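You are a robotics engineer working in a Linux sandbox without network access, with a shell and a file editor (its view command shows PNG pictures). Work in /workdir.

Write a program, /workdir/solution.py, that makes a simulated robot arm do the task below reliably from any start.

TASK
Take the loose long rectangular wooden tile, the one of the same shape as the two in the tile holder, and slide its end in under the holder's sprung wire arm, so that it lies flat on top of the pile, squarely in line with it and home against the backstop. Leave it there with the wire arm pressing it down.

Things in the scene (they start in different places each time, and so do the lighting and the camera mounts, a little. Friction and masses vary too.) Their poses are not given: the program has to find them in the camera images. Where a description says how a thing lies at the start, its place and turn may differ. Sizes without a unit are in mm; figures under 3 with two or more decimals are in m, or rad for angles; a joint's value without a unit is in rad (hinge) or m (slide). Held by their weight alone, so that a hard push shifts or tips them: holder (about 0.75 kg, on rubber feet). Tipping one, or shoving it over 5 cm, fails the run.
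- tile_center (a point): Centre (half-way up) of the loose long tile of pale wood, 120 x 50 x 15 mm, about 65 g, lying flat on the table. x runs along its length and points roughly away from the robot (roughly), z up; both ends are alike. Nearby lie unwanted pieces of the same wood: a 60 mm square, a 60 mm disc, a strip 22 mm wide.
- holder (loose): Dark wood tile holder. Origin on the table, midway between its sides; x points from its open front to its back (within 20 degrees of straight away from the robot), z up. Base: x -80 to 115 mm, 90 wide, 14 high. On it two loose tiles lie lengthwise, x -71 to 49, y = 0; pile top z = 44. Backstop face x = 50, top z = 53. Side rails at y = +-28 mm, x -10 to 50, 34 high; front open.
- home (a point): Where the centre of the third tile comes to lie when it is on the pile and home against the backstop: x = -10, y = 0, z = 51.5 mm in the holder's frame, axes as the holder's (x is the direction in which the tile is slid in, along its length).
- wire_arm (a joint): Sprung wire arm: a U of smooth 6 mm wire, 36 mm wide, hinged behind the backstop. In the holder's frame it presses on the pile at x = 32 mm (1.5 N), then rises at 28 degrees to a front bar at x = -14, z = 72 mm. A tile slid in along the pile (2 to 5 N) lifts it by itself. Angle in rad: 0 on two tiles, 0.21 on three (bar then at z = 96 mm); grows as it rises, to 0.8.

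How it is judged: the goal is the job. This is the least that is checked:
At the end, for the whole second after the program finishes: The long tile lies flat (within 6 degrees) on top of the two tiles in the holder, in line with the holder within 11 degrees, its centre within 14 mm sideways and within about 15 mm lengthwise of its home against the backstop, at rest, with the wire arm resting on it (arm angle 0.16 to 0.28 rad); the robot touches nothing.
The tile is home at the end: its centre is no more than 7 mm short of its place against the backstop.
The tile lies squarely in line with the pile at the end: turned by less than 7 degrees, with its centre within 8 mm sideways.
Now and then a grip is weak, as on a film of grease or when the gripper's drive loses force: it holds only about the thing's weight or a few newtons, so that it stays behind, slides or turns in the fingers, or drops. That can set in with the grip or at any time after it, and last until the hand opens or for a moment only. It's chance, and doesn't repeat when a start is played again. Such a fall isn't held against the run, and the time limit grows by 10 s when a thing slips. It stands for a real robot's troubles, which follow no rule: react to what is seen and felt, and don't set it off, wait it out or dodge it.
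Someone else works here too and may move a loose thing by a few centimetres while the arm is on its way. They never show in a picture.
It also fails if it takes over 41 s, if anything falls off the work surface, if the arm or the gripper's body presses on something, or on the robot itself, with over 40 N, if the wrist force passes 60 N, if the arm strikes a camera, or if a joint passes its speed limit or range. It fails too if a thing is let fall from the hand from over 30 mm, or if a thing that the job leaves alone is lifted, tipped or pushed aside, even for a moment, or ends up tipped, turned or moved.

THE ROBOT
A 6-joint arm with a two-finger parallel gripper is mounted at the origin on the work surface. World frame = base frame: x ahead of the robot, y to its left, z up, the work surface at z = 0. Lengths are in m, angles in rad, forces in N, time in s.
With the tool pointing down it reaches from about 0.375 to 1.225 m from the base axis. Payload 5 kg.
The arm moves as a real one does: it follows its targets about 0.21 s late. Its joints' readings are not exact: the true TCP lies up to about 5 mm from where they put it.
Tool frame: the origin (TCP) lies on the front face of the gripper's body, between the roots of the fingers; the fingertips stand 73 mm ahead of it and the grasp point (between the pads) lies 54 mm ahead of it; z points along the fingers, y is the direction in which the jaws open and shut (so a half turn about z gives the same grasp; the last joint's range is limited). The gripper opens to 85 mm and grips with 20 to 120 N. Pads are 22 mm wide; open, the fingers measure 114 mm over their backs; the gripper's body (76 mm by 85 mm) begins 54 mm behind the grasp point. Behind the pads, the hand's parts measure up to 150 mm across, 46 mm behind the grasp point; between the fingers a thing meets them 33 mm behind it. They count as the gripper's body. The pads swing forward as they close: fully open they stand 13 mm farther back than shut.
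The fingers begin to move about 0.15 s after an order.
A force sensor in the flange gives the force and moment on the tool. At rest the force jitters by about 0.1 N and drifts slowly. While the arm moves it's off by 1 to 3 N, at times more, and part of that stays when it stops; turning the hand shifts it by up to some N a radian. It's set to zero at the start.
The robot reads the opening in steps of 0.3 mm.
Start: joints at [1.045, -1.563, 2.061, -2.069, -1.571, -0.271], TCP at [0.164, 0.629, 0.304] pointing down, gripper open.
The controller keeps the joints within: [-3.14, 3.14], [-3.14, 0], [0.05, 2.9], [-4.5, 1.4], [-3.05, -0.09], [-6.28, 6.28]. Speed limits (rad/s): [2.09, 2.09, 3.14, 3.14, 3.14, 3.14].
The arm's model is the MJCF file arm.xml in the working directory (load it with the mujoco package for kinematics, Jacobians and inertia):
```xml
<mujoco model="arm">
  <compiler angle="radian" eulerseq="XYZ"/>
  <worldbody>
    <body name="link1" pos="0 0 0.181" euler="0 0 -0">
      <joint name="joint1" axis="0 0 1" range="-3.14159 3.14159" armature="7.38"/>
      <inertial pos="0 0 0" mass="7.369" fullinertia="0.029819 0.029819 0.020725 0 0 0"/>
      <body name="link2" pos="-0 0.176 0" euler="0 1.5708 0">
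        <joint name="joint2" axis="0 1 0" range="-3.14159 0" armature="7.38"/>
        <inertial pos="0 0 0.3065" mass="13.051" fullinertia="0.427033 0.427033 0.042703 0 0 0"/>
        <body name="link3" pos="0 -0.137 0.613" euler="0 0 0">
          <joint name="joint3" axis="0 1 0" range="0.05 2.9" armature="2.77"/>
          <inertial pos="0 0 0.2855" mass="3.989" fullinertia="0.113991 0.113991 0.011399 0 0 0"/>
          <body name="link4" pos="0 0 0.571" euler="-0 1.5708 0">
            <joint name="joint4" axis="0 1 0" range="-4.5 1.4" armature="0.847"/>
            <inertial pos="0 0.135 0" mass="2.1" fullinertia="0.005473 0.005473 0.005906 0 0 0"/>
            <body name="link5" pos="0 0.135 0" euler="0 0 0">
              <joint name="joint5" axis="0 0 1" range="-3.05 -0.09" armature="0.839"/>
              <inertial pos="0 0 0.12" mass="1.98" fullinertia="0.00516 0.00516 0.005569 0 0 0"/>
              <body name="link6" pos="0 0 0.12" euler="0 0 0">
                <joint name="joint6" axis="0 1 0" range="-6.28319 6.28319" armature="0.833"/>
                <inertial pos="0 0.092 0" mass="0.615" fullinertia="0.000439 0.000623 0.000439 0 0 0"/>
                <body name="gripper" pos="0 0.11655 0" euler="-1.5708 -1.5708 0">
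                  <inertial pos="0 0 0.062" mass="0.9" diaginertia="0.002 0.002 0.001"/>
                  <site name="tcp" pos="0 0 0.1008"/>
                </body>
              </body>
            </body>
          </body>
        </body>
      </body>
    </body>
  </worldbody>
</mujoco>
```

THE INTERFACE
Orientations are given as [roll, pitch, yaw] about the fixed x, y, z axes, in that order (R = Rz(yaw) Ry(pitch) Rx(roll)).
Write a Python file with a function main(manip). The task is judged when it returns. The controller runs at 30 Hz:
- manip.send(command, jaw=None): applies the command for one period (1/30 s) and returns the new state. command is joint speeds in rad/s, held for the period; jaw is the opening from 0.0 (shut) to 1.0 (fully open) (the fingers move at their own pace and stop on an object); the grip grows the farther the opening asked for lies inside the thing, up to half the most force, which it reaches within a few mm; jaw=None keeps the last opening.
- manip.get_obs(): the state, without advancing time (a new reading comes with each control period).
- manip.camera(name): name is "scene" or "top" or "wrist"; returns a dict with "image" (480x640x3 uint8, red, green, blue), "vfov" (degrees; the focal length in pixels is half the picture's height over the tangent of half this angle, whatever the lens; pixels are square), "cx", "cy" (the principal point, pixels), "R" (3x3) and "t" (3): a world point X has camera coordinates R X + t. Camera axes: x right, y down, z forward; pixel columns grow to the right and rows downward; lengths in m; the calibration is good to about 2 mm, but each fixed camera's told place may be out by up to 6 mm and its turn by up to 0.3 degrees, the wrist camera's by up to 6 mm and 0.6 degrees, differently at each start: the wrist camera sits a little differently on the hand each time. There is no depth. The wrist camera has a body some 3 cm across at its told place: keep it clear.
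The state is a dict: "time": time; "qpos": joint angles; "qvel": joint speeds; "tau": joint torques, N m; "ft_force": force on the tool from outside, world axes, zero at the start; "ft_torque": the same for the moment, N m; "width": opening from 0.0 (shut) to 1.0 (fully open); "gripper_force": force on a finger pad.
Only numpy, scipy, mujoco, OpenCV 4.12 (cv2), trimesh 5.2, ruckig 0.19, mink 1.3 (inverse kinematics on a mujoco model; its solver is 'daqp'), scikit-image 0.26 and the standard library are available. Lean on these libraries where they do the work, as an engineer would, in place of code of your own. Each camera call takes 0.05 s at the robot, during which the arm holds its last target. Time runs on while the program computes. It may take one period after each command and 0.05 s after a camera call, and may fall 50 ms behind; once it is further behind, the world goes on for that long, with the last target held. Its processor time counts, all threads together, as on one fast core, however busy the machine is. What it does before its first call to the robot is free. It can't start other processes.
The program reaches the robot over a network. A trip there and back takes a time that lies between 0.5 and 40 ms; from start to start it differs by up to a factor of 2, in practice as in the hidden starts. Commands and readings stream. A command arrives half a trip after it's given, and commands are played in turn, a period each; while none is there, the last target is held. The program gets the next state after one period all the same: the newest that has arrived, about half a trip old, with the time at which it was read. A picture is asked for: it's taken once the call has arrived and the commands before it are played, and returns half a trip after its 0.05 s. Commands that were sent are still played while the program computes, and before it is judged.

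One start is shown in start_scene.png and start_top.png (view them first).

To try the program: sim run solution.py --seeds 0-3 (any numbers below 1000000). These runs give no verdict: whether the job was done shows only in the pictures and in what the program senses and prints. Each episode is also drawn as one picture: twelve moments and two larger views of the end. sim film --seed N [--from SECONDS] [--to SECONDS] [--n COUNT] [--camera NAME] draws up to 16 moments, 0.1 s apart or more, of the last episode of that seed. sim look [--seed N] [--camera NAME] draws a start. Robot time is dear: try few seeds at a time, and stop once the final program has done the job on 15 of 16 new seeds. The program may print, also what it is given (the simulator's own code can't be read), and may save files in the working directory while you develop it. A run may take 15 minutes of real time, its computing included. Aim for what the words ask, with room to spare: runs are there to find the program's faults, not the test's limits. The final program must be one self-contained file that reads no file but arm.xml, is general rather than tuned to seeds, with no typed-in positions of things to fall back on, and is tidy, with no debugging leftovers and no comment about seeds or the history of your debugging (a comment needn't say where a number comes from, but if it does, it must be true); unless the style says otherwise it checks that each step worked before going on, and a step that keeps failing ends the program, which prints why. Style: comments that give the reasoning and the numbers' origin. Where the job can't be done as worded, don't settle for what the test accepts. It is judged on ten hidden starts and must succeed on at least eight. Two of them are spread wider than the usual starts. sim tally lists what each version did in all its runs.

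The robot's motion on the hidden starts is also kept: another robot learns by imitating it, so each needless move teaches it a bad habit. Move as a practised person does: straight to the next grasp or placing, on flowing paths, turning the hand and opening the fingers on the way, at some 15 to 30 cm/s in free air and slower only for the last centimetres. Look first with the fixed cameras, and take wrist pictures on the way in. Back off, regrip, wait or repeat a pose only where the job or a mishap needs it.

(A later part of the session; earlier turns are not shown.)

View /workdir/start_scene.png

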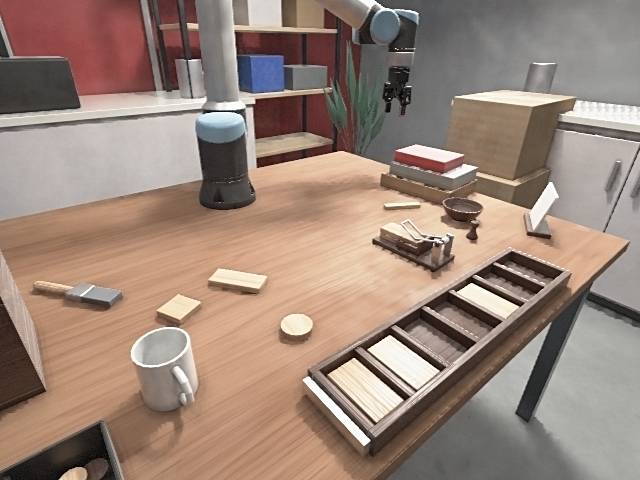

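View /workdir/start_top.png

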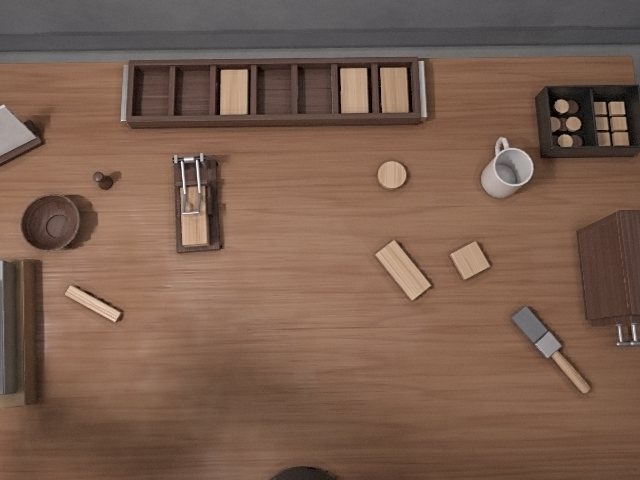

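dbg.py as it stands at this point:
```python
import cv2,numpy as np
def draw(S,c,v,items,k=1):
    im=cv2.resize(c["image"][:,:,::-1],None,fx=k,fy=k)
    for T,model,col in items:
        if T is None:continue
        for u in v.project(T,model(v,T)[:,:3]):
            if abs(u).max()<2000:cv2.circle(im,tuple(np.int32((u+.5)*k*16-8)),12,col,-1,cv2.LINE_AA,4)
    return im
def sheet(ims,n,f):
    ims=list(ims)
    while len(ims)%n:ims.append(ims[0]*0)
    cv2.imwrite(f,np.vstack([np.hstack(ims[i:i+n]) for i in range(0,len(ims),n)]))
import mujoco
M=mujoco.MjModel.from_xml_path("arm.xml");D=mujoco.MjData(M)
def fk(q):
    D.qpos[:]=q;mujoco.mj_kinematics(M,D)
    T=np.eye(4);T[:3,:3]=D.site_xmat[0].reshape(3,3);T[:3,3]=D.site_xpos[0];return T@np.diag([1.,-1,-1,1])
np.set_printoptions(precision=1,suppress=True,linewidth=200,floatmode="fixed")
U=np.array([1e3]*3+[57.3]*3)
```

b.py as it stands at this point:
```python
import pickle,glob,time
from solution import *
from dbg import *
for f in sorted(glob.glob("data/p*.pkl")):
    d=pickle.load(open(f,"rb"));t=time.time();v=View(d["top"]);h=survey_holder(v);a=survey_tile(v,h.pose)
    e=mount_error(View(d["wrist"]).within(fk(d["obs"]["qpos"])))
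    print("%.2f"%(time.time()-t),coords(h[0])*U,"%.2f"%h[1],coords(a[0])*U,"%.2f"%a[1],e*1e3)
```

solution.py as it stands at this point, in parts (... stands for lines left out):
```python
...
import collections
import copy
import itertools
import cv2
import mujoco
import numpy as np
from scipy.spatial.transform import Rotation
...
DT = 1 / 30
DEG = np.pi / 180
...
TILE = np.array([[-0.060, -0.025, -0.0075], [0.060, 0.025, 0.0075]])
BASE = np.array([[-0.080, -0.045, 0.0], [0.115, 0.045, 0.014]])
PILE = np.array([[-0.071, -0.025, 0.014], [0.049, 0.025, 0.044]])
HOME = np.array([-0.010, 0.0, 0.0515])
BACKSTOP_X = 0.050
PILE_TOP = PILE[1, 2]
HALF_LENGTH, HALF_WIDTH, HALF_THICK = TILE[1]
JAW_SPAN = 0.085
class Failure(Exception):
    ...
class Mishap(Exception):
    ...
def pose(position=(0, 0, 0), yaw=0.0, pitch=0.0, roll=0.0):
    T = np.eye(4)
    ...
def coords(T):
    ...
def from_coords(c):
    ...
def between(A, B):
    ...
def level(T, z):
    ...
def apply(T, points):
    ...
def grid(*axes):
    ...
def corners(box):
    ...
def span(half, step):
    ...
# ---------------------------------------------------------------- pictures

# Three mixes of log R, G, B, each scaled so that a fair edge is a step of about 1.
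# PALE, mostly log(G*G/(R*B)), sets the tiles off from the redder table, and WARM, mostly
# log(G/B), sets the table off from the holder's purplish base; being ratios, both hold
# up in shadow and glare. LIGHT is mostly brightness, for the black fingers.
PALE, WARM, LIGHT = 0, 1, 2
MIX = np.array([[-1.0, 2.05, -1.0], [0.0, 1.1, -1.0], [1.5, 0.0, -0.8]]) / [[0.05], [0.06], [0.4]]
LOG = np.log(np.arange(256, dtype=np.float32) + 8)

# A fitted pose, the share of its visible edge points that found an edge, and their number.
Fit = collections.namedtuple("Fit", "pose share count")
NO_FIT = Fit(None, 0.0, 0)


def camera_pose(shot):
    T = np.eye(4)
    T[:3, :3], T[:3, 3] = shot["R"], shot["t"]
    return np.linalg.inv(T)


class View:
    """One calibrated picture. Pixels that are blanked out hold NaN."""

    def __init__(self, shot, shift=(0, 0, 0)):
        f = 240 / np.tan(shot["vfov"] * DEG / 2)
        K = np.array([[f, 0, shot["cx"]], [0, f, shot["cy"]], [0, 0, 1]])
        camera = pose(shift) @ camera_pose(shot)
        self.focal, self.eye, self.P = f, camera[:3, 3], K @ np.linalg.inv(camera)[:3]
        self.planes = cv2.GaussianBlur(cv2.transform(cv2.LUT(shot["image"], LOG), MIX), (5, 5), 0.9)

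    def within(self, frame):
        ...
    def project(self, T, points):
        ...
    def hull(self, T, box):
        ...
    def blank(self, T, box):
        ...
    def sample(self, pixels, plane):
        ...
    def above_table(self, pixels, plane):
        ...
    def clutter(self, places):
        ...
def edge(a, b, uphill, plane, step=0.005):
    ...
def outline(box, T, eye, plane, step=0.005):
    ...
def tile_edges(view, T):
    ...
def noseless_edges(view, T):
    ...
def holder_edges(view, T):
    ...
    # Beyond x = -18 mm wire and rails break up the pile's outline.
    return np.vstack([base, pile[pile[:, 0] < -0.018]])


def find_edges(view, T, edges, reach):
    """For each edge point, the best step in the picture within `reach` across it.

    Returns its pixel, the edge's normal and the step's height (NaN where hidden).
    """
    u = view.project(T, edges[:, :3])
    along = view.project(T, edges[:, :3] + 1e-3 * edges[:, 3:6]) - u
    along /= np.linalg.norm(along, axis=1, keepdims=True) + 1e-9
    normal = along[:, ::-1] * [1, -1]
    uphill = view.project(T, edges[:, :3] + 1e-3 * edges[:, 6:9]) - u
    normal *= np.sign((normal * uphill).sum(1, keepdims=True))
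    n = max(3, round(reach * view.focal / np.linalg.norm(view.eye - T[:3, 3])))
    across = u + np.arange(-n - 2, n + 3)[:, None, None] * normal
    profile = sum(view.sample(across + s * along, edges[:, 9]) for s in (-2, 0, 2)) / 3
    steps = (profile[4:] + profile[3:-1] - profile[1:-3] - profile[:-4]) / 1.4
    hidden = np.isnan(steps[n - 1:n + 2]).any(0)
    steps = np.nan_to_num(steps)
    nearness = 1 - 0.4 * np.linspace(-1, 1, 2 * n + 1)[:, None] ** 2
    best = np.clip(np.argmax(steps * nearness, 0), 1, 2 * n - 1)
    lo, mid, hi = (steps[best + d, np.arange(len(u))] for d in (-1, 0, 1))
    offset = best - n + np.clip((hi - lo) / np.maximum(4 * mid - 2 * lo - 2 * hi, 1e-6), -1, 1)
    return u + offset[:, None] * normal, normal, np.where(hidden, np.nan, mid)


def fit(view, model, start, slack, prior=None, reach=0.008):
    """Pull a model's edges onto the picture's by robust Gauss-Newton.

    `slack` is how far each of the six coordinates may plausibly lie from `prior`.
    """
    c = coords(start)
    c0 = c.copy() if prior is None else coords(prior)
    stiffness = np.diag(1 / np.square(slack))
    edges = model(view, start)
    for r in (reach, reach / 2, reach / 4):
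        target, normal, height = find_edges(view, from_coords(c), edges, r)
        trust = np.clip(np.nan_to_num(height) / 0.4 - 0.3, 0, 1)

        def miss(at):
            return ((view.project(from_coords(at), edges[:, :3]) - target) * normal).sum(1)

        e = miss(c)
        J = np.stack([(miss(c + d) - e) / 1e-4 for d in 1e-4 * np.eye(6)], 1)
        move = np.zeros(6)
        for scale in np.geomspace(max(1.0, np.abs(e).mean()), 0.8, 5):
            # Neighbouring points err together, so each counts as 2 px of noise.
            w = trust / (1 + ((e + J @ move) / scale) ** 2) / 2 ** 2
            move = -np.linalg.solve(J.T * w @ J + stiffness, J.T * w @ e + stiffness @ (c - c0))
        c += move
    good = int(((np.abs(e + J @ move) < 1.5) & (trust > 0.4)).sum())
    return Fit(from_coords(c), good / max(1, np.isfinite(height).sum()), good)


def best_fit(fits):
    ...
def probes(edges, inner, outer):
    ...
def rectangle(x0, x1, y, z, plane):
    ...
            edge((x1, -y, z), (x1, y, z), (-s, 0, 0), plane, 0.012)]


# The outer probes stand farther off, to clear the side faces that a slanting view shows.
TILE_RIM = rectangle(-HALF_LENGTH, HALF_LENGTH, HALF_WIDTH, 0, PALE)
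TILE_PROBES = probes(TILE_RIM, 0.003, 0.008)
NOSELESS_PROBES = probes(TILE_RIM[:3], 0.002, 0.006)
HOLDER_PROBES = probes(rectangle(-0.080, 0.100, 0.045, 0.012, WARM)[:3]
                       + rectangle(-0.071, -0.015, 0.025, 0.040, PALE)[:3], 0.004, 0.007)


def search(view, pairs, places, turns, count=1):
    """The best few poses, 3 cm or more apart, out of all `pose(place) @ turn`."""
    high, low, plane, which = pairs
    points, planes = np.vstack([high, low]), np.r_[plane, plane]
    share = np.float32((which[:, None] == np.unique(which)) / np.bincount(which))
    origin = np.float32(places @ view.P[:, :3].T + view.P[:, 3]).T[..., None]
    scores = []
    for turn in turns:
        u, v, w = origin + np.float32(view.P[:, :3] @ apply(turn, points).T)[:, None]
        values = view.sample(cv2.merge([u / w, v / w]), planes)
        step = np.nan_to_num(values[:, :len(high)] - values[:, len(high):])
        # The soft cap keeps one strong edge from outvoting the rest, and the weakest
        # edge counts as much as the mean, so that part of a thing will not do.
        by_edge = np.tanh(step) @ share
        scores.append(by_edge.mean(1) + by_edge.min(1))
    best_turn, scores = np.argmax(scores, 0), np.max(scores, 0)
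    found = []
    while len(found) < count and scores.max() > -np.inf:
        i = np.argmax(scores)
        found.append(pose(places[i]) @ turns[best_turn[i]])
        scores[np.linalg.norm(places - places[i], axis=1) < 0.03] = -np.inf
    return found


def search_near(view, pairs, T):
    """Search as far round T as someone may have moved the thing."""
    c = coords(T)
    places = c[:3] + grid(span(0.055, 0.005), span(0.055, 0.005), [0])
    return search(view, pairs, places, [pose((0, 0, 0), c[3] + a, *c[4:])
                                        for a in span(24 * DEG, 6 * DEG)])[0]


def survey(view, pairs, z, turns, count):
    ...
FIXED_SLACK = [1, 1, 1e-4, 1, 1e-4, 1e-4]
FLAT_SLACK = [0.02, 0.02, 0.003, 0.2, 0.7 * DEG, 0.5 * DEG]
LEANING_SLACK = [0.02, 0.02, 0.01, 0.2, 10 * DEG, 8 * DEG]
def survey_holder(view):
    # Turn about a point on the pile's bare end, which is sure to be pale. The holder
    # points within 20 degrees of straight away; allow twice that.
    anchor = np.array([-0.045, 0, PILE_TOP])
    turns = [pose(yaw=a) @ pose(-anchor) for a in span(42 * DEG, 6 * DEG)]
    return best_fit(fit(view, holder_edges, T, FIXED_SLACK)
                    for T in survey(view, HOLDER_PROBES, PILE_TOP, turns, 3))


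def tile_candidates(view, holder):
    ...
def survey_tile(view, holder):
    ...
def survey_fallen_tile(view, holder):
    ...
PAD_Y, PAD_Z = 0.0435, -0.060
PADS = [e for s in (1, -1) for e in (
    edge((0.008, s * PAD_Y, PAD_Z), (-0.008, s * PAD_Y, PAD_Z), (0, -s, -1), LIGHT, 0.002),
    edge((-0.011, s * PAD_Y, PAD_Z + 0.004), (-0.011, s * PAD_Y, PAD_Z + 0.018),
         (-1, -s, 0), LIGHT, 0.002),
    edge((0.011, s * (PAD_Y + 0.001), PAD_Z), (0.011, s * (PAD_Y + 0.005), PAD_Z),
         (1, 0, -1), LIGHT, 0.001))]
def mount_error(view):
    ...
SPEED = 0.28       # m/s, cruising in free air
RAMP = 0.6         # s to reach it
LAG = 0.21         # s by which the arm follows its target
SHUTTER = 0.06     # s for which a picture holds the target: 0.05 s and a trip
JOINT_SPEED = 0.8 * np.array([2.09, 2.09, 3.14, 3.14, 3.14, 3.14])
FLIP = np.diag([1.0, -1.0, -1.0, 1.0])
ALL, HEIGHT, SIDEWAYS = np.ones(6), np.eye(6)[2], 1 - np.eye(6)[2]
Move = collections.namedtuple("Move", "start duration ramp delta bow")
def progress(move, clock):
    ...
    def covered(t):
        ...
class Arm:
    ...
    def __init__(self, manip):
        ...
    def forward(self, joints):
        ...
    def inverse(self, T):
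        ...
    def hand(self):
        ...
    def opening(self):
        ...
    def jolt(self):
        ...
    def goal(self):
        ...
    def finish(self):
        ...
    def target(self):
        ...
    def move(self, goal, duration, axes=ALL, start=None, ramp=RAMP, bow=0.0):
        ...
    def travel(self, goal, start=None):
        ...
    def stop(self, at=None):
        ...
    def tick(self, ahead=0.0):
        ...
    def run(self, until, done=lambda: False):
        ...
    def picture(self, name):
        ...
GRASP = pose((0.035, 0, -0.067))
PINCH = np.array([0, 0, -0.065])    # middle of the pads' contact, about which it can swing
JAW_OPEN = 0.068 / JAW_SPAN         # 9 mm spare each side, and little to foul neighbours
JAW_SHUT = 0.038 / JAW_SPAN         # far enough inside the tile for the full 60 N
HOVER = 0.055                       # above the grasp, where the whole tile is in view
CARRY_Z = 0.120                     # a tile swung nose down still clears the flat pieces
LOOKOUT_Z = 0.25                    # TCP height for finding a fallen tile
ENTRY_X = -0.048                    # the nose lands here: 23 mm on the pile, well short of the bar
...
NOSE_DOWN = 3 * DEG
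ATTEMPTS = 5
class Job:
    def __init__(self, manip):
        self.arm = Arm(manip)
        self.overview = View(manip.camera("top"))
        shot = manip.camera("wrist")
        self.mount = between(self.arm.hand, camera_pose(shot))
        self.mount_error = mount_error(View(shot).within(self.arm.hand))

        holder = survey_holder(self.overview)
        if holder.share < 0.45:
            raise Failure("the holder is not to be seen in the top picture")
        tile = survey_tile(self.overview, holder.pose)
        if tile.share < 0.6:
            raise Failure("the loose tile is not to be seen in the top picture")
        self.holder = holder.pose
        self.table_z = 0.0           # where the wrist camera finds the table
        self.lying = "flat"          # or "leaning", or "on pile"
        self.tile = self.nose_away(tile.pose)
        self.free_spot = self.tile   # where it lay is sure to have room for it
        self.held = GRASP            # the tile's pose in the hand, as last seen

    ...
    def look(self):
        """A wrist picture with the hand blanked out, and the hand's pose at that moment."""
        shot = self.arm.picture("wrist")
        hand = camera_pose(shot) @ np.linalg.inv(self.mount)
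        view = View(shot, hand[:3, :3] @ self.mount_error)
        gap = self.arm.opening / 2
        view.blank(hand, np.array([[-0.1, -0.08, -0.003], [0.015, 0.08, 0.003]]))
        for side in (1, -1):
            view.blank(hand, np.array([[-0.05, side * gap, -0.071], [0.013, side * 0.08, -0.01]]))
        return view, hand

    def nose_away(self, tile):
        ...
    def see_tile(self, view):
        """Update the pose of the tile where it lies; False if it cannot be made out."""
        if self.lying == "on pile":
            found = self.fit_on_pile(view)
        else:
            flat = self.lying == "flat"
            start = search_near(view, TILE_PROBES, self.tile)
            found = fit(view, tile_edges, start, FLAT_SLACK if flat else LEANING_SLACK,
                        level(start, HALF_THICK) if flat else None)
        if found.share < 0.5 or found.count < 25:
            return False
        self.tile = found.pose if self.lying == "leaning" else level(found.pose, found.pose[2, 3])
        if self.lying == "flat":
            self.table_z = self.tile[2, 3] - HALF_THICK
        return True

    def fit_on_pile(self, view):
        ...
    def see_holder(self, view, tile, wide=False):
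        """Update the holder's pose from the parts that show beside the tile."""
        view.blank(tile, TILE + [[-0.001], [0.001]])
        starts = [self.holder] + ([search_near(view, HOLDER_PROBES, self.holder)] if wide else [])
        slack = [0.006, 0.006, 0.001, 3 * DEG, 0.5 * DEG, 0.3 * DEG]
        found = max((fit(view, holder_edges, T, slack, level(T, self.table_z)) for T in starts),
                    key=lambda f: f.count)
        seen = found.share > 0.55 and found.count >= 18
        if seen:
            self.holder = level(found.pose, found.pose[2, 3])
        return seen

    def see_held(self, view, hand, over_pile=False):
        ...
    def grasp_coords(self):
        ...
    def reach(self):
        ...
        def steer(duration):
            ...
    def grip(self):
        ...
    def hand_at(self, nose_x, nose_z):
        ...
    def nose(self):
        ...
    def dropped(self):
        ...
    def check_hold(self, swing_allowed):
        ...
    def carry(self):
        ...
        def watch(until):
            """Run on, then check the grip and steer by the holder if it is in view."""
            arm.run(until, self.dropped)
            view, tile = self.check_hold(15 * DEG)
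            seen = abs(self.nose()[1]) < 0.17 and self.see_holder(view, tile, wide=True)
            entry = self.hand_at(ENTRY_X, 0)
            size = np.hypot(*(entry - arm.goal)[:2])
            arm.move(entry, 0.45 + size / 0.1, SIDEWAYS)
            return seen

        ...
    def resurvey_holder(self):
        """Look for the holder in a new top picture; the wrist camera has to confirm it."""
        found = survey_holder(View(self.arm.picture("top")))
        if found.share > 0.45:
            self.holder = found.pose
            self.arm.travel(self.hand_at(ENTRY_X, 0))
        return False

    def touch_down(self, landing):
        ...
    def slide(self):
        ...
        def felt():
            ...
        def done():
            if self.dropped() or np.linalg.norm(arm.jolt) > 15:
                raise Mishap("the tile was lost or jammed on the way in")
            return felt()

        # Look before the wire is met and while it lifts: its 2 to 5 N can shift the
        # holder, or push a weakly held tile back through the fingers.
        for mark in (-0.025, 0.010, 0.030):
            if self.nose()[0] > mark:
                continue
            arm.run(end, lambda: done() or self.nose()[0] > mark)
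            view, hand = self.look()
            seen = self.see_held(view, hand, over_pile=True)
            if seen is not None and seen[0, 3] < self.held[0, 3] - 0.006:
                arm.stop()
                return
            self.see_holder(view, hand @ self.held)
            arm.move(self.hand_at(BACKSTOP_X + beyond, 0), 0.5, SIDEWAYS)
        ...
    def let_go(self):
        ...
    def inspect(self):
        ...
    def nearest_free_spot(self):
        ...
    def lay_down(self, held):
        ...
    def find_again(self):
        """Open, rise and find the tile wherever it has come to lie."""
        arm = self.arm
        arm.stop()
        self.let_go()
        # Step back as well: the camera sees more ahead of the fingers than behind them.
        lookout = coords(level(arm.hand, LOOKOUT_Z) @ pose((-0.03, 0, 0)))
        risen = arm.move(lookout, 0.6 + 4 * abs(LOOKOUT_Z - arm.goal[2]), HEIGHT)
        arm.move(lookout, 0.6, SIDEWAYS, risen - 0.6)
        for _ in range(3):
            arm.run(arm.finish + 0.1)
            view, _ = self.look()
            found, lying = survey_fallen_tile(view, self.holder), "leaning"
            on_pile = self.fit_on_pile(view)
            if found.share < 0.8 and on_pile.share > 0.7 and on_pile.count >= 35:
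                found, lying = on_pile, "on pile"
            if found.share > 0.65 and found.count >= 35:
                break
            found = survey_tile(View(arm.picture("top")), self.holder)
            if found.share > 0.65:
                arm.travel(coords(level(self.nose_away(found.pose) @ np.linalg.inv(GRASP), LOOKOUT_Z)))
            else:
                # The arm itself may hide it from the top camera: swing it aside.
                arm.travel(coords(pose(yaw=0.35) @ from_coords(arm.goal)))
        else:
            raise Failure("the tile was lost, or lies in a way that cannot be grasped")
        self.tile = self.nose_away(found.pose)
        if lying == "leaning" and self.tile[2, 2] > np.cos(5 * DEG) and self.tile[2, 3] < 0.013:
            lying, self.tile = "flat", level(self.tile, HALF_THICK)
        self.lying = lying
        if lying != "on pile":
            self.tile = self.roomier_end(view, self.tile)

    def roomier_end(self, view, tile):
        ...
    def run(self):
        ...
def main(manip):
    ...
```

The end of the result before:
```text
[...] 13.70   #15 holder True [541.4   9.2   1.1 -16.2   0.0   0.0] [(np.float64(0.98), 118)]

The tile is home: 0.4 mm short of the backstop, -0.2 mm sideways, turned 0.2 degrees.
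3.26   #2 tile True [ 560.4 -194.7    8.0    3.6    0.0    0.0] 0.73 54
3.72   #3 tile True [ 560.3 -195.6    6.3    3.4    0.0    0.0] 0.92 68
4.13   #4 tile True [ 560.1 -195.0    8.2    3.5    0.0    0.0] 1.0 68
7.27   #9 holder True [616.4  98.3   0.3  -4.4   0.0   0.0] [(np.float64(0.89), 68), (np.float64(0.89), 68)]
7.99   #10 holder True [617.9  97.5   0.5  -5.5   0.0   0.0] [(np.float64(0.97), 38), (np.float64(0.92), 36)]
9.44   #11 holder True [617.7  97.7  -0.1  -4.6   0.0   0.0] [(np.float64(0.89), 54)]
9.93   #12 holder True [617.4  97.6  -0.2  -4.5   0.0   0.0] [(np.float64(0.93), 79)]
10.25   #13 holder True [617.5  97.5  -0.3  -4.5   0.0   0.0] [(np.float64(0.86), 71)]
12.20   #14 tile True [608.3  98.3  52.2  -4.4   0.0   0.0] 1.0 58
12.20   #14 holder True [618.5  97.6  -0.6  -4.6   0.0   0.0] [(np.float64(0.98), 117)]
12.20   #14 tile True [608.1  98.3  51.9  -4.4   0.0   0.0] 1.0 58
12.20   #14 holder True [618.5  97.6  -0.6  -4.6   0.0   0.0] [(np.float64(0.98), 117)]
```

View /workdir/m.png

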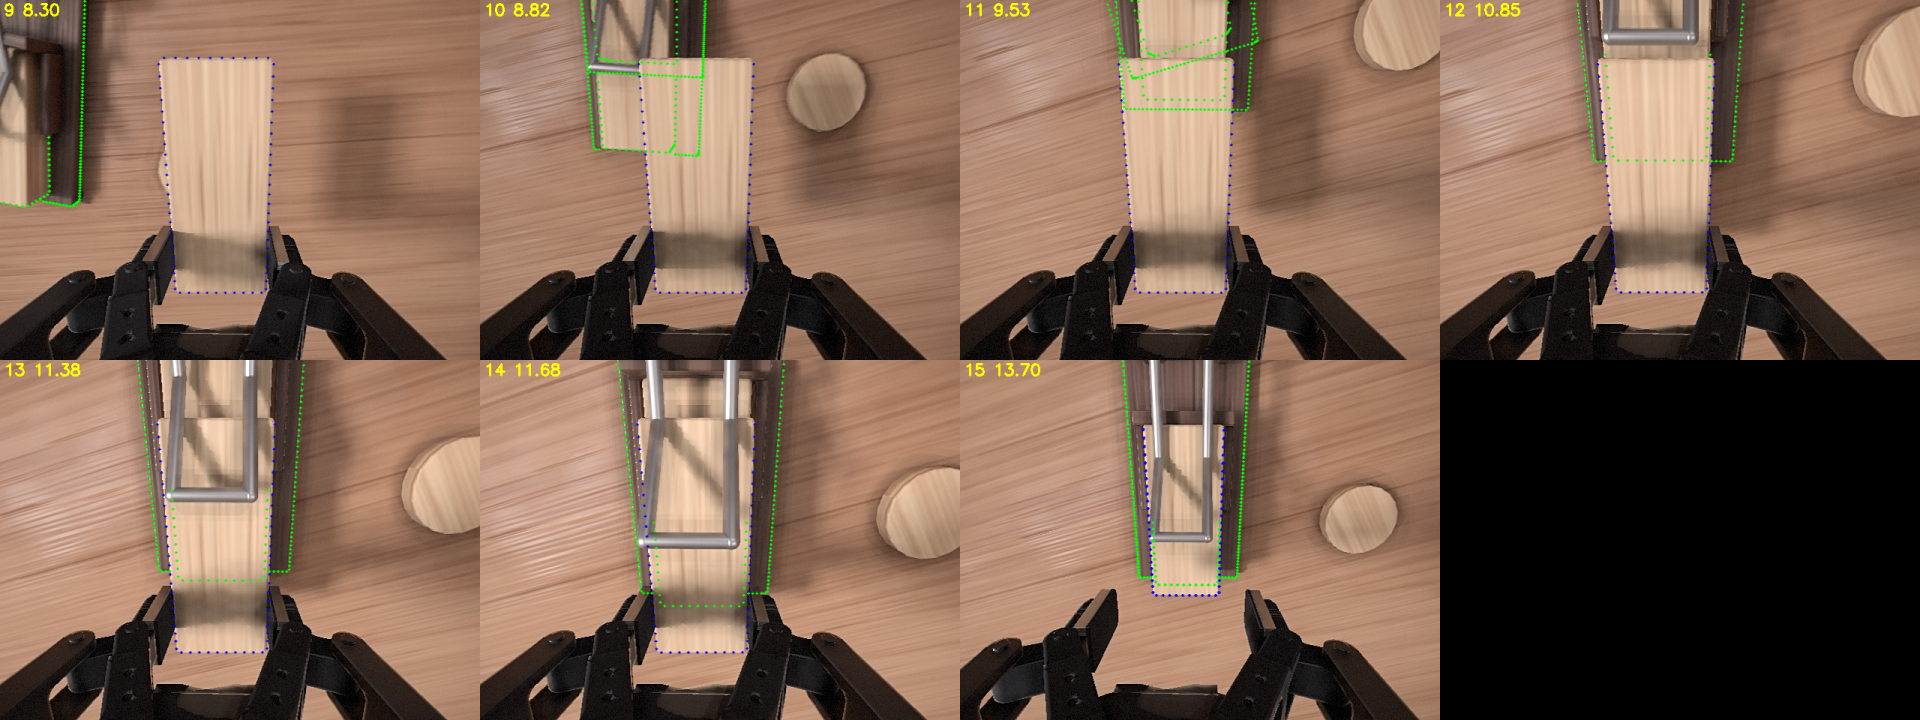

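```bash
cd /workdir; python - <<'E'
s=open("solution.py").read()
def rep(a,b):
    global s
    assert s.count(a)>=1,a
    s=s.replace(a,b)
rep('''def search_near(view, pairs, T):''','''def search_near(view, pairs, T, count=1):''')
rep('''for a in span(24 * DEG, 6 * DEG)])[0]''','''for a in span(18 * DEG, 6 * DEG)], count)''')
rep("start = search_near(view, TILE_PROBES, self.tile)","start = search_near(view, TILE_PROBES, self.tile)[0]")
rep("([search_near(view, HOLDER_PROBES, self.holder)] if wide else [])","(search_near(view, HOLDER_PROBES, self.holder, 3) if wide else [])")
rep('''        found = max((fit(view, holder_edges, T, slack, level(T, self.table_z)) for T in starts),
                    key=lambda f: f.count)
''','''        # Little of it may show, so weigh the points that match against those that do not.
        found = max((fit(view, holder_edges, T, slack, level(T, self.table_z)) for T in starts),
                    key=lambda f: f.count * (2 - 1 / max(f.share, 0.01)))
''')
rep("3 cm or more apart","2 cm or more apart");rep("axis=1) < 0.03] = -np.inf","axis=1) < 0.02] = -np.inf")
rep('''HOLDER_PROBES = probes(rectangle(-0.080, 0.100, 0.045, 0.012, WARM)[:3]
                       + rectangle(-0.071, -0.015, 0.025, 0.040, PALE)[:3], 0.004, 0.007)
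''','''# The pile hides the middle of the base's near end from the wrist camera.
BASE_RIM = rectangle(-0.080, 0.100, 0.045, 0.012, WARM)
HOLDER_PROBES = probes([BASE_RIM[0][[0, 1, -2, -1]], *BASE_RIM[1:3],
                        *rectangle(-0.071, -0.015, 0.025, 0.040, PALE)[:3]], 0.004, 0.007)
''')
rep("def __init__(self, shot, shift=(0, 0, 0)):","def __init__(self, shot, mix, shift=(0, 0, 0)):")
rep("LOG), MIX)","LOG), mix)")
rep("MIX = np.array([[-1.0, 2.05, -1.0], [0.0, 1.1, -1.0], [1.5, 0.0, -0.8]]) / [[0.05], [0.06], [0.4]]\n",
"""NEAR = np.array([[-1.0, 2.05, -1.0], [0.0, 1.1, -1.0], [1.5, 0.0, -0.8]]) / [[0.05], [0.06], [0.4]]
# From the top camera the base's rim is few pixels wide and its colour runs: add brightness.
FAR = np.array([NEAR[PALE], 0.3 * NEAR[WARM] + 0.7 * NEAR[LIGHT], NEAR[LIGHT]])
""")
rep('View(manip.camera("top"))','View(manip.camera("top"), FAR)');rep('picture("top"))','picture("top"), FAR)')
rep("View(shot).within","View(shot, NEAR).within");rep("View(shot, hand[","View(shot, NEAR, hand[")
rep("turns, 8)\n","turns, 12)\n");rep("PILE_TOP, turns, 3)","PILE_TOP, turns, 5)")
open("solution.py","w").write(s)
E
sed -i 's/View(d\["top"\])/View(d["top"],FAR)/;s/View(d\["wrist"\])/View(d["wrist"],NEAR)/' b.py; python b.py
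cat > t2.py <<'E'
import pickle,sys,copy,time,numpy as np,solution as S,dev
from dbg import U
rng=np.random.default_rng(0)
for k in sys.argv[1:]:
    L,I=pickle.load(open(f"data/k{k}.pkl","rb"))
    class R:
        i=0;j=0
        def get_obs(s):return L[max(0,s.i-1)][0]
        def send(s,c,jaw=None):s.i=min(len(L),s.i+1);return s.get_obs()
        def camera(s,n):
            s.j+=1;t=I[s.j-1][2];s.i=sum(o["time"]<=t for o,_,_ in L);return I[s.j-1][1]
    rec=[];f=S.Job.see_holder
    def g(self,v,t,wide=False):
        if wide:rec.append((copy.deepcopy(v),t))
        return f(self,v,t,wide)
    S.Job.see_holder=g
    try:j=S.Job(R());j.run()
    except Exception as e:print("desync");continue
    finally:S.Job.see_holder=f
    true=j.holder.copy()
    for v,t in rec:
        res=[];t0=time.time()
        for i in range(20):
            a=rng.uniform(0,7);j.holder=true@S.pose((.04*np.cos(a),.04*np.sin(a),0),rng.uniform(-.2,.2))
            ok=j.see_holder(copy.deepcopy(v),t,True);e=S.coords(S.between(true,j.holder))*U
            res.append("-" if not ok else "." if abs(e[:2]).max()<5 and abs(e[3])<3 else "[%.0f %.0f %.0f]"%(e[0],e[1],e[3]))
        print(k,(S.coords(S.between(true,t))*U)[:3],"".join(res),"%.3f"%((time.time()-t0)/20))
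E
python t2.py 86125 79732 73048 34894
```

```text
0.28 [542.9 312.8  -0.0  17.7   0.0  -0.0] 0.92 [ 385.1 -236.2    7.5    1.3    0.0    0.0] 1.00 [ 4.7 -4.5 -0.0]
0.28 [564.0  85.8   0.0   3.0  -0.0  -0.0] 0.80 [ 553.9 -229.6    7.5   40.5    0.0   -0.0] 1.00 [ 1.9 -0.3 -1.8]
0.24 [542.2  11.1   0.0 -16.5  -0.0  -0.0] 0.91 [ 542.3 -353.9    7.5    9.4    0.0    0.0] 1.00 [6.5 0.5 1.8]
0.26 [531.1  62.9  -0.0 -20.2  -0.0  -0.0] 0.79 [ 586.2 -149.9    7.5  -27.4    0.0    0.0] 1.00 [ 4.1  1.3 -1.0]
0.25 [646.3 138.4   0.0  -9.8   0.0  -0.0] 0.86 [ 586.0 -165.1    7.5   29.0    0.0    0.0] 1.00 [-1.8  0.8  4.2]
0.29 [610.4  94.3  -0.0  -5.0  -0.0  -0.0] 0.86 [ 553.6 -197.0    7.5    2.4    0.0   -0.0] 0.99 [ 2.5  1.2 -3.2]
0.23 [625.5 108.7   0.0 -17.1  -0.0  -0.0] 0.88 [ 450.0 -381.6    7.5  -30.6    0.0    0.0] 0.96 [ 0.0 -0.5  5.7]
0.27 [595.9 243.6  -0.0 -12.2  -0.0  -0.0] 0.68 [485.8 -78.7   7.5  -7.3   0.0   0.0] 1.00 [ 1.1 -2.2 -0.5]
0.32 [562.5 223.1   0.0  11.6  -0.0  -0.0] 0.77 [ 420.1 -148.5    7.5    4.7    0.0    0.0] 0.97 [ 3.5 -2.5 -0.3]
0.23 [583.9 129.4   0.0  10.7  -0.0  -0.0] 0.79 [ 566.3 -248.7    7.5   21.4    0.0   -0.0] 1.00 [ 0.7  1.7 -0.3]
86125 [  52.0 -129.5  118.6] -------------------- 0.097
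86125 [-54.1 -44.9 118.8] ....[57 0 1]............... 0.083
86125 [-110.3    0.5   93.8] ......[6 0 -1][5 0 -1]........[5 0 -1][5 0 -1][6 0 -0]. 0.074
79732 [-124.1  -63.6  116.8] .................... 0.080
79732 [-110.8    0.6   93.9] -.......[26 -0 -0].[-5 2 4]...[26 1 1]..[19 -1 -1].. 0.080
73048 [   4.9 -171.8  117.0] ---..-.--.--.------- 0.086
73048 [-72.0 -52.5 116.1] .................... 0.085
73048 [-111.9    0.8   88.8] .................... 0.082
34894 [-96.1 -71.3 118.3] .................... 0.085
34894 [-110.4    0.5   91.5] .................... 0.079
```

```bash
cd /workdir; python -m cProfile -s tottime t2.py 34894 | head -24
```

```text
34894 [-96.1 -71.3 118.3] .................... 0.085
34894 [-110.4    0.5   91.5] ..[16 -2 -3]................. 0.086
         1324009 function calls (1305432 primitive calls) in 5.941 seconds

   Ordered by: internal time

   ncalls  tottime  percall  cumtime  percall filename:lineno(function)
     2222    0.644    0.000    0.644    0.000 {remap}
     6300    0.340    0.000    0.470    0.000 solution.py:48(pose)
      204    0.295    0.001    3.056    0.015 solution.py:227(fit)
     6575    0.273    0.000    0.273    0.000 solution.py:130(project)
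      612    0.197    0.000    0.873    0.001 solution.py:203(find_edges)
       50    0.170    0.003    0.806    0.016 solution.py:287(search)
    15935    0.164    0.000    0.164    0.000 {method 'reduce' of 'numpy.ufunc' objects}
     5682    0.150    0.000    0.200    0.000 _index_tricks_impl.py:344(__getitem__)
    73/37    0.124    0.002    0.749    0.020 {built-in method _imp.exec_dynamic}
      178    0.117    0.001    0.670    0.004 solution.py:193(holder_edges)
    73/70    0.115    0.002    0.123    0.002 {built-in method _imp.create_dynamic}
     2222    0.099    0.000    0.782    0.000 solution.py:142(sample)
      369    0.095    0.000    0.095    0.000 {built-in method marshal.loads}
     2096    0.086    0.000    0.344    0.000 solution.py:159(edge)
      742    0.085    0.000    0.275    0.000 solution.py:55(coords)
     4010    0.084    0.000    0.179    0.000 _linalg.py:382(solve)
     1438    0.081    0.000    0.151    0.000 numeric.py:2373(isclose)
```

```bash
cd /workdir; python - <<'E'
s=open("solution.py").read()
def rep(a,b):
    global s
    assert s.count(a)>=1,a
    s=s.replace(a,b)
rep(s[s.index("        target, normal, height = find_edges("):s.index("        move = np.zeros(6)")],'''        T = from_coords(c)
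        u, normal, e, height = find_edges(view, T, edges, r)
        trust = np.clip(np.nan_to_num(height) / 0.4 - 0.3, 0, 1)
        # Pixels across the edge per metre that a point moves, then per coordinate.
        depth = apply(T, edges[:, :3]) @ view.P[2, :3] + view.P[2, 3]
        slope = (normal @ view.P[:2, :3] - (normal * u).sum(1)[:, None] * view.P[2, :3])
        slope /= depth[:, None]
        axes = np.array([[0, 0, 1], [-np.sin(c[3]), np.cos(c[3]), 0], T[:3, 0]])
        J = np.hstack([slope, np.cross(edges[:, :3] @ T[:3, :3].T, slope) @ axes.T])
''')
rep("    Returns its pixel, the edge's normal and the step's height (NaN where hidden).","    Returns the point's pixel, the edge's normal, how many pixels along that the point\n    lies from the step, and the step's height (NaN where hidden).")
rep("return u + offset[:, None] * normal, normal, np","return u, normal, -offset, np")
rep("""            view, tile = self.check_hold(15 * DEG)
""","""            view, tile = self.check_hold(15 * DEG)
            arm.tick()  # both fits together would outlast the time allowed per picture
""")
rep("            self.see_holder(view, hand @ self.held)\n","""            if not self.see_holder(view, hand @ self.held):
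                self.see_holder(view, hand @ self.held, wide=True)
""")
open("solution.py","w").write(s)
E
python t2.py 34894 79732
cat > cfg.json <<'E'
{"86125":{"stage":"carry","after":-0.0,"dur":9,"mm":49.8},
 "79732":{"stage":"carry","after":1.3,"dur":9,"mm":53},
 "73048":{"stage":"slide","after":0.3,"dur":9,"mm":49.9},
 "34894":{"stage":"carry","after":1.2,"dur":9,"mm":49.7}}
E
sim run dev.py --seeds 0-2,6;  for k in 86125 79732 73048 34894; do echo == $k; cat data/k$k.txt | sed 's/np.float64//g'; done
```

```text
34894 [ -60.6 -201.0  118.5] ------.------------. 0.055
34894 [-96.1 -71.3 118.4] .................... 0.056
34894 [-110.4    0.5   91.5] .................... 0.053
79732 [-124.1  -63.6  116.8] .................... 0.060
79732 [-110.8    0.6   93.9] -.......[26 -0 -0].[-5 2 4]...[26 1 1]..-.. 0.051
seed 0: ran (19.92 s, 0.23 s of it while the program computed)
  peaks (forces smoothed over 0.04 s; joint_speed as a share of its limit): {'wrist_N': 15.91, 'joint_speed': 0.32}
  printed:
    Trying again: the tile slipped in the fingers.
    The tile is home: 0.7 mm short of the backstop, -0.3 mm sideways, turned -0.3 degrees.
    key 86125 mount [ 4.1  1.3 -1.0]
seed 1: ran (22.92 s, 0.23 s of it while the program computed)
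  peaks (forces smoothed over 0.04 s; joint_speed as a share of its limit): {'wrist_N': 17.71, 'joint_speed': 0.42}
  printed:
    Trying again: the tile slipped in the fingers.
    The tile is home: 0.6 mm short of the backstop, 0.3 mm sideways, turned -0.2 degrees.
    key 79732 mount [ 4.8 -4.5 -0.0]
seed 2: ran (42.15 s, 0.55 s of it while the program computed)
  peaks (forces smoothed over 0.04 s; joint_speed as a share of its limit): {'wrist_N': 12.99, 'joint_speed': 0.56}; upsets: ['tile was moved 19 mm at 4.0 s']
  printed:
    /workdir/dev.py:24: UserWarning: Gimbal lock detected. Setting third angle to zero since it is not possible to uniquely determine all angles.
      f=fit0(view,model,*a,**k);w.I[-1][3].append((view.project(f.pose,model(view,f.pose)[:,:3]),model.__name__,f.share,f.count));return f
    Trying again: the tile fell from the fingers.
    Trying again: the tile lies 57.9 mm short of the backstop, -0.3 mm sideways, turned -1.7 degrees.
    Trying again: the fingers did not close on the tile.
    Trying again: the wrist camera cannot make out the tile.
    Trying again: the tile slipped in the fingers.
    Giving up: after 5 attempts, the tile slipped in the fingers.
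    key 73048 mount [6.5 0.5 1.8]
seed 6: ran (14.37 s, 0.12 s of it while the program computed)
  peaks (forces smoothed over 0.04 s; joint_speed as a share of its limit): {'wrist_N': 15.38, 'joint_speed': 0.33}
  printed:
    The tile is home: 0.3 mm short of the backstop, -0.3 mm sideways, turned 0.4 degrees.
    key 34894 mount [ 2.4  1.3 -3.1]
seed 0 drawn, picture: /workdir/pics/film_21_0.png
seed 1 drawn, picture: /workdir/pics/film_21_1.png
seed 2 drawn, picture: /workdir/pics/film_21_2.png
seed 6 drawn, picture: /workdir/pics/film_21_6.png
4 run
== 86125
0.27 reach nose [-548.6  499.7  229.5]
3.29   #2 tile True [ 586.0 -150.4    4.3  -26.9    0.0    0.0] 0.96 49
3.76   #3 tile True [ 585.4 -149.7    7.6  -27.0    0.0    0.0] 1.0 74
4.18   #4 tile True [ 585.2 -150.2    7.9  -26.9    0.0    0.0] 1.0 68
4.85 grip nose [ 183.8 -188.6    2.1]
      held [ 35.1  -0.3 -67.6   0.1   0.3  -0.0] 1.0
5.41 carry nose [ 184.3 -188.9   -0.0]
6.00   #6 held [ 37.3  -0.4 -96.6  -1.1  15.1  -0.0] 0.68 38
6.00 lay_down nose [ 183.9 -188.8   22.6]
6.93 find_again nose [ 179.9 -188.4   23.8]
6.93 let_go nose [ 179.9 -188.4   23.8]
      flat [ 584.9 -148.6    7.5  -26.7    0.0    0.0]
8.68 reach nose [ 152.3 -185.0  172.6]
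9.31   #8 tile True [ 584.8 -148.7    8.2  -26.8    0.0    0.0] 1.0 68
9.77   #9 tile True [ 584.8 -149.2    7.9  -26.7    0.0    0.0] 1.0 68
10.19   #10 tile True [ 584.9 -149.6    7.8  -26.7    0.0    0.0] 1.0 68
10.86 grip nose [ 183.4 -188.2    1.0]
      held [ 35.1  -0.3 -67.6   0.1   0.3  -0.0] 1.0
11.42 carry nose [ 183.9 -188.3   -0.1]
12.02   #12 held [ 35.1  -0.4 -67.9   0.2   0.9  -0.0] 0.98 47
12.84   #13 held [ 34.6   0.3 -68.4  -0.4   1.0  -0.0] 0.85 41
12.88   #13 holder True [527.5  62.6   0.7 -18.5   0.0   0.0] [((0.25), 27), ((0.14), 15)]
13.34   #14 held [ 35.0   0.6 -68.0  -0.7   0.7  -0.0] 0.69 27
13.38   #14 holder True [529.0  63.9   0.3 -18.6   0.0   0.0] [((0.86), 61), ((0.75), 49)]
14.07   #15 held [ 34.5   0.1 -68.0  -0.5   0.1  -0.0] 0.74 28
14.10   #15 holder True [531.3  63.2   0.7 -19.1   0.0   0.0] [((0.95), 39), ((0.61), 33)]
14.10 touch_down nose [-50.6  -0.9  75.4]
14.80 slide nose [-48.1  -0.1  43.1]
15.70   #16 held [ 34.3  -0.3 -67.4   0.1  -1.3  -0.0] 0.84 32
15.70   #16 holder True [530.7  62.8   0.4 -19.1   0.0   0.0] [((0.97), 62)]
16.19   #17 held [ 34.5  -0.3 -67.1   0.1  -1.3  -0.0] 0.97 37
16.19   #17 holder True [531.1  62.6   0.2 -18.8   0.0   0.0] [((0.93), 80)]
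16.52   #18 held [ 34.4  -0.4 -67.2   0.1  -1.2  -0.0] 0.84 32
16.52   #18 holder True [531.0  62.4   0.3 -18.8   0.0   0.0] [((0.98), 83)]
17.25 let_go nose [48.6  0.1 42.4]
17.48 inspect nose [49.6  0.1 42.3]
18.38   #19 tile True [521.6  66.1  52.4 -18.6   0.0   0.0] 1.0 58
18.38   #19 holder True [531.1  63.3  -1.3 -18.4   0.0   0.0] [((0.82), 98)]
18.38   #19 tile True [521.0  66.4  51.2 -18.7   0.0   0.0] 1.0 58
18.38   #19 holder True [531.1  63.3  -1.3 -18.4   0.0   0.0] [((0.82), 98)]
== 79732
0.23 reach nose [-215.5  496.3  229.4]
3.36   #2 tile True [ 395.2 -248.6    6.8    1.6    0.0    0.0] 1.0 68
3.81   #3 tile True [ 394.8 -247.5    6.5    1.7    0.0    0.0] 0.95 60
4.23   #4 tile True [ 394.3 -246.9    8.6    1.7    0.0    0.0] 1.0 68
4.90 grip nose [-252.9 -505.2    2.6]
      held [ 35.3  -0.1 -67.9   0.1   0.3   0.0] 1.0
5.42 carry nose [-252.5 -505.9    0.4]
6.01   #6 held [ 35.3  -0.1 -68.2   0.1   0.7   0.0] 1.0 48
6.62   #7 held [ 35.3   0.1 -68.4  -0.1   0.8   0.0] 1.0 48
7.15   #8 held None 0.16 9
7.15 lay_down nose [-144.1 -347.9  109.9]
9.75 find_again nose [-107.8 -233.6    4.4]
9.75 let_go nose [-107.8 -233.6    4.4]
      leaning [410.1 -58.6  13.1   8.8  -4.1  -4.6]
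11.55 reach nose [-135.1 -228.7  172.3]
12.18   #10 tile True [410.3 -56.9  18.1   9.4  -7.0  -7.0] 0.99 73
12.59   #11 tile True [411.5 -57.0  18.4   9.4  -4.8  -7.1] 0.99 73
13.02   #12 tile True [411.6 -57.2  17.8   9.3  -5.1  -6.8] 1.0 68
13.68 grip nose [-176.9 -322.8   16.1]
      held [ 35.4  -0.1 -68.2   0.2  -0.0   0.0] 0.98
14.20 carry nose [-176.7 -323.0   14.9]
14.79   #14 held [ 35.3  -0.1 -68.6   0.2   0.3  -0.0] 0.96 46
15.24   #15 held [ 35.3  -0.0 -68.7   0.2   0.4  -0.0] 1.0 48
15.73   #16 held [ 35.2   0.0 -68.6  -0.1   0.1  -0.0] 1.0 48
16.22   #17 held [ 35.2   0.1 -68.6  -0.2   0.2  -0.0] 0.9 43
16.25   #17 holder True [551.4 307.5   0.6  18.9   0.0   0.0] [((0.82), 65), ((0.14), 9)]
17.03   #18 held [ 34.9  -0.1 -68.6  -0.1  -0.3  -0.0] 1.0 38
17.07   #18 holder True [553.0 307.6   0.8  18.1   0.0   0.0] [((0.53), 24), ((0.23), 13)]
17.07 touch_down nose [-49.9  -0.1  71.4]
17.77 slide nose [-48.1  -0.0  43.0]
18.66   #19 held [ 34.8  -0.2 -68.0   0.0  -1.4   0.0] 1.0 38
18.66   #19 holder True [552.2 307.4   0.0  18.5   0.0   0.0] [((0.95), 62)]
19.14   #20 held [ 34.6  -0.2 -67.8  -0.1  -1.9   0.0] 1.0 38
19.14   #20 holder True [552.4 307.4  -0.3  18.5   0.0   0.0] [((0.94), 81)]
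19.47   #21 held [ 34.5  -0.3 -67.7  -0.2  -2.0   0.0] 0.84 32
19.47   #21 holder True [552.4 307.4  -0.3  18.5   0.0   0.0] [((0.88), 76)]
20.27 let_go nose [49.9  0.0 43.0]
20.50 inspect nose [50.9 -0.0 43.0]
21.38   #22 tile True [543.7 304.7  52.2  18.4   0.0   0.0] 0.95 55
21.38   #22 holder True [554.1 307.8   0.5  18.5   0.0   0.0] [((0.96), 116)]
21.38   #22 tile True [544.0 304.8  52.7  18.4   0.0   0.0] 0.95 55
21.38   #22 holder True [554.1 307.8   0.5  18.5   0.0   0.0] [((0.96), 116)]
== 73048
0.26 reach nose [-543.4  578.3  229.4]
3.96   #2 tile True [ 541.0 -357.1    8.1    9.5    0.0    0.0] 1.0 65
4.42   #3 tile True [ 557.4 -364.2    8.8    9.5    0.0    0.0] 1.0 74
4.88   #4 tile True [ 557.6 -362.9    9.0    9.6    0.0    0.0] 0.9 61
5.31   #5 tile True [ 557.6 -362.8    8.8    9.6    0.0    0.0] 0.99 67
5.97 grip nose [ 175.8 -327.1    3.0]
      held [ 35.0   0.0 -67.7   0.2  -0.2   0.1] 0.98
6.53 carry nose [ 176.1 -327.1    1.3]
7.10 find_again nose [ 175.7 -326.9   19.4]
7.10 let_go nose [ 175.7 -326.9   19.4]
      flat [ 557.1 -364.0    7.5    9.2    0.0    0.0]
8.80 reach nose [ 151.5 -339.3  172.3]
9.43   #9 tile True [ 557.8 -363.7    9.3    9.3    0.0    0.0] 0.99 67
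9.89   #10 tile True [ 557.6 -363.4    8.7    9.3    0.0    0.0] 1.0 68
10.32   #11 tile True [ 557.7 -363.1    8.8    9.3    0.0    0.0] 0.99 67
10.98 grip nose [ 176.0 -327.4    2.5]
      held [ 35.1   0.0 -67.8   0.2  -0.2   0.1] 1.0
11.55 carry nose [ 176.5 -327.6    1.3]
12.14   #13 held [ 35.0   0.0 -67.9   0.1  -0.5   0.1] 1.0 48
12.97   #14 held [ 35.1   0.3 -68.5   0.1   0.2   0.1] 1.0 48
13.47   #15 held [ 35.0   0.4 -68.5   0.1   0.3   0.1] 0.92 44
13.50   #15 holder True [539.5  14.4   1.3 -15.6   0.0   0.0] [((0.22), 21), ((0.1), 9)]
13.99   #16 held [ 35.1   0.4 -68.4   0.1   0.3   0.0] 0.82 31
14.03   #16 holder True [537.5  10.3   0.6 -16.5   0.0   0.0] [((0.81), 54), ((0.57), 39)]
14.72   #17 held [ 34.9   0.3 -68.3  -0.1  -0.0   0.1] 1.0 38
14.75   #17 holder True [540.0   9.7   1.1 -16.2   0.0   0.0] [((0.96), 43), ((0.21), 12)]
14.75 touch_down nose [-50.3  -0.1  74.9]
15.38 slide nose [-48.3  -0.1  44.2]
16.28   #18 held [ 37.7   0.3 -80.3   0.5   1.9  -0.1] 0.64 28
16.28   #18 holder True [539.1  10.1   0.3 -16.3   0.0   0.0] [((0.98), 64)]
16.77   #19 held None 0.14 8
16.77   #19 holder True [538.6  10.4   0.1 -16.2   0.0   0.0] [((0.98), 87)]
17.11   #20 held [ 33.9   2.4 -67.7  -0.7   0.6   0.1] 0.71 34
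17.11   #20 holder True [538.6  10.5   0.1 -16.2   0.0   0.0] [((1.0), 88)]
18.48 let_go nose [55.9 -0.0 44.3]
18.68 inspect nose [56.0 -0.0 44.2]
19.57   #21 tile True [472.6  29.1  51.4 -17.7   0.0   0.0] 0.59 34
19.57   #21 holder True [538.6  10.2   0.9 -16.2   0.0   0.0] [((0.99), 126)]
19.57   #21 tile True [473.4  28.8  52.2 -17.9   0.0   0.0] 0.6 35
19.57   #21 holder True [538.6  10.2   0.9 -16.2   0.0   0.0] [((0.99), 126)]
19.57 reach nose [ 56.3   0.2 100.0]
19.99   #22 tile True [468.1  30.2  52.2 -17.9   0.0   0.0] 0.62 36
20.43   #23 tile True [461.2  32.1  52.5 -18.5   0.0   0.0] 0.62 36
21.22   #24 tile True [458.7  32.8  52.4 -18.5   0.0   0.0] 0.6 35
21.64   #25 tile True [458.8  32.8  52.4 -18.6   0.0   0.0] 0.62 36
22.31 grip nose [-23.1  -2.9  45.2]
23.21 find_again nose [-23.0  -2.8  43.5]
23.21 let_go nose [-23.0  -2.8  43.5]
      leaning [426.5  40.5  38.6 -16.1 -32.1  -1.3]
24.95 reach nose [-50.5  -1.6 171.6]
25.58   #28 tile True [427.4  41.0  36.5 -16.5 -31.5   0.8] 1.0 74
26.01   #29 tile True [428.5  41.3  36.1 -16.5 -30.5   0.9] 0.95 70
26.43   #30 tile True [474.8  27.3  46.2 -17.3 -13.4   2.5] 0.57 42
27.23   #31 tile True [526.1  13.7  41.8 -16.0  -0.6   0.8] 0.72 49
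28.19   #32 tile True [538.8  11.0  39.0 -16.0  -1.2   5.9] 0.79 54
28.62   #33 tile True [538.3  11.2  37.9 -16.4  -5.1   4.6] 0.76 52
29.05   #34 tile True [528.7  13.1  30.7 -16.0 -16.4   2.0] 0.7 52
29.75 find_again nose [51.4  0.9 89.6]
29.75 let_go nose [51.4  0.9 89.6]
      leaning [424.1  42.1  33.0 -16.5 -31.3  -0.5]
31.12 reach nose [  8.8  -2.0 173.6]
31.78   #36 tile True [426.5  41.6  34.8 -16.6 -31.4   0.3] 0.99 73
32.21   #37 tile True [428.7  41.3  35.8 -16.7 -30.1   0.7] 0.95 70
32.63   #38 tile True [451.9  34.6  46.6 -16.4 -25.8   1.9] 0.69 44
33.43   #39 tile False [451.9  34.6  46.6 -16.4 -25.8   1.9] 0.43 29
33.73   #40 tile True [513.6  17.1  42.5 -16.2  -2.7   0.4] 0.53 36
34.88   #41 tile True [502.8  20.6  42.3 -15.6   2.4   0.3] 0.56 38
35.32   #42 tile True [502.5  20.8  41.9 -15.5   2.9   0.4] 0.54 37
35.98 grip nose [21.8  1.1 31.6]
      held [ 35.9   0.1 -67.3  -0.6  -0.0  -0.0] 0.51
36.54 carry nose [23.0  0.4 30.3]
37.13   #44 held [ 53.3  -0.3 -76.5  -0.4   3.1   0.0] 0.85 41
37.13 lay_down nose [22.7  0.4 46.3]
39.10 find_again nose [-72.1 118.2  29.2]
39.10 let_go nose [-72.1 118.2  29.2]
      leaning [369.8 179.8  13.8 -16.1  -6.1   1.3]
== 34894
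0.28 reach nose [-475.4  587.7  229.5]
3.43   #2 tile True [ 560.4 -194.6    8.1    3.6    0.0    0.0] 0.69 51
3.88   #3 tile True [ 560.3 -195.6    6.3    3.4    0.0    0.0] 0.95 70
4.31   #4 tile True [ 560.2 -195.0    8.2    3.5    0.0    0.0] 1.0 68
4.97 grip nose [  34.2 -283.7    2.2]
      held [ 35.4  -0.1 -67.4   0.0   0.4   0.0] 1.0
5.49 carry nose [  34.9 -284.0    0.4]
6.08   #6 held [ 35.4  -0.2 -67.7   0.2   1.1   0.0] 0.88 42
6.47   #7 held [ 34.8  -0.0 -68.3   0.0   0.8  -0.0] 0.79 38
6.95   #8 held [ 35.6   0.1 -67.9  -0.0   2.1  -0.0] 0.73 35
6.98   #8 holder True [615.9  96.5   0.8  -5.5   0.0   0.0] [((0.14), 11), ((0.44), 32)]
7.44   #9 held [ 35.6   0.2 -67.7  -0.0   2.0  -0.0] 0.85 41
7.47   #9 holder True [616.5  98.4   0.4  -4.2   0.0   0.0] [((0.35), 23), ((0.12), 7)]
8.16   #10 held [ 34.4   0.1 -68.0  -0.3   0.5   0.0] 1.0 39
8.19   #10 holder True [618.3  97.9   0.5  -4.7   0.0   0.0] [((0.95), 37), ((0.76), 28)]
8.19 touch_down nose [-50.8  -0.6  75.9]
9.12 slide nose [-48.1  -0.0  41.2]
10.01   #11 held [ 34.2   0.1 -66.7   0.0  -2.2   0.0] 1.0 39
10.01   #11 holder True [617.8  97.7  -0.1  -4.5   0.0   0.0] [((0.9), 56)]
10.50   #12 held [ 34.2   0.1 -66.5  -0.0  -2.4   0.0] 1.0 39
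10.50   #12 holder True [617.6  97.6  -0.2  -4.6   0.0   0.0] [((0.93), 79)]
10.82   #13 held [ 31.7   0.0 -66.3  -0.0  -1.7   0.0] 0.89 32
10.82   #13 holder True [617.7  97.5  -0.2  -4.6   0.0   0.0] [((0.85), 70)]
11.75 let_go nose [51.7  0.0 41.4]
11.95 inspect nose [52.7  0.1 41.3]
12.84   #14 tile True [606.5  98.4  52.2  -4.2   0.0   0.0] 0.98 57
12.84   #14 holder True [616.5  97.8  -0.7  -4.6   0.0   0.0] [((0.97), 119)]
12.84   #14 tile True [606.2  98.4  51.9  -4.2   0.0   0.0] 0.98 57
12.84   #14 holder True [616.5  97.9  -0.7  -4.6   0.0   0.0] [((0.97), 119)]
```

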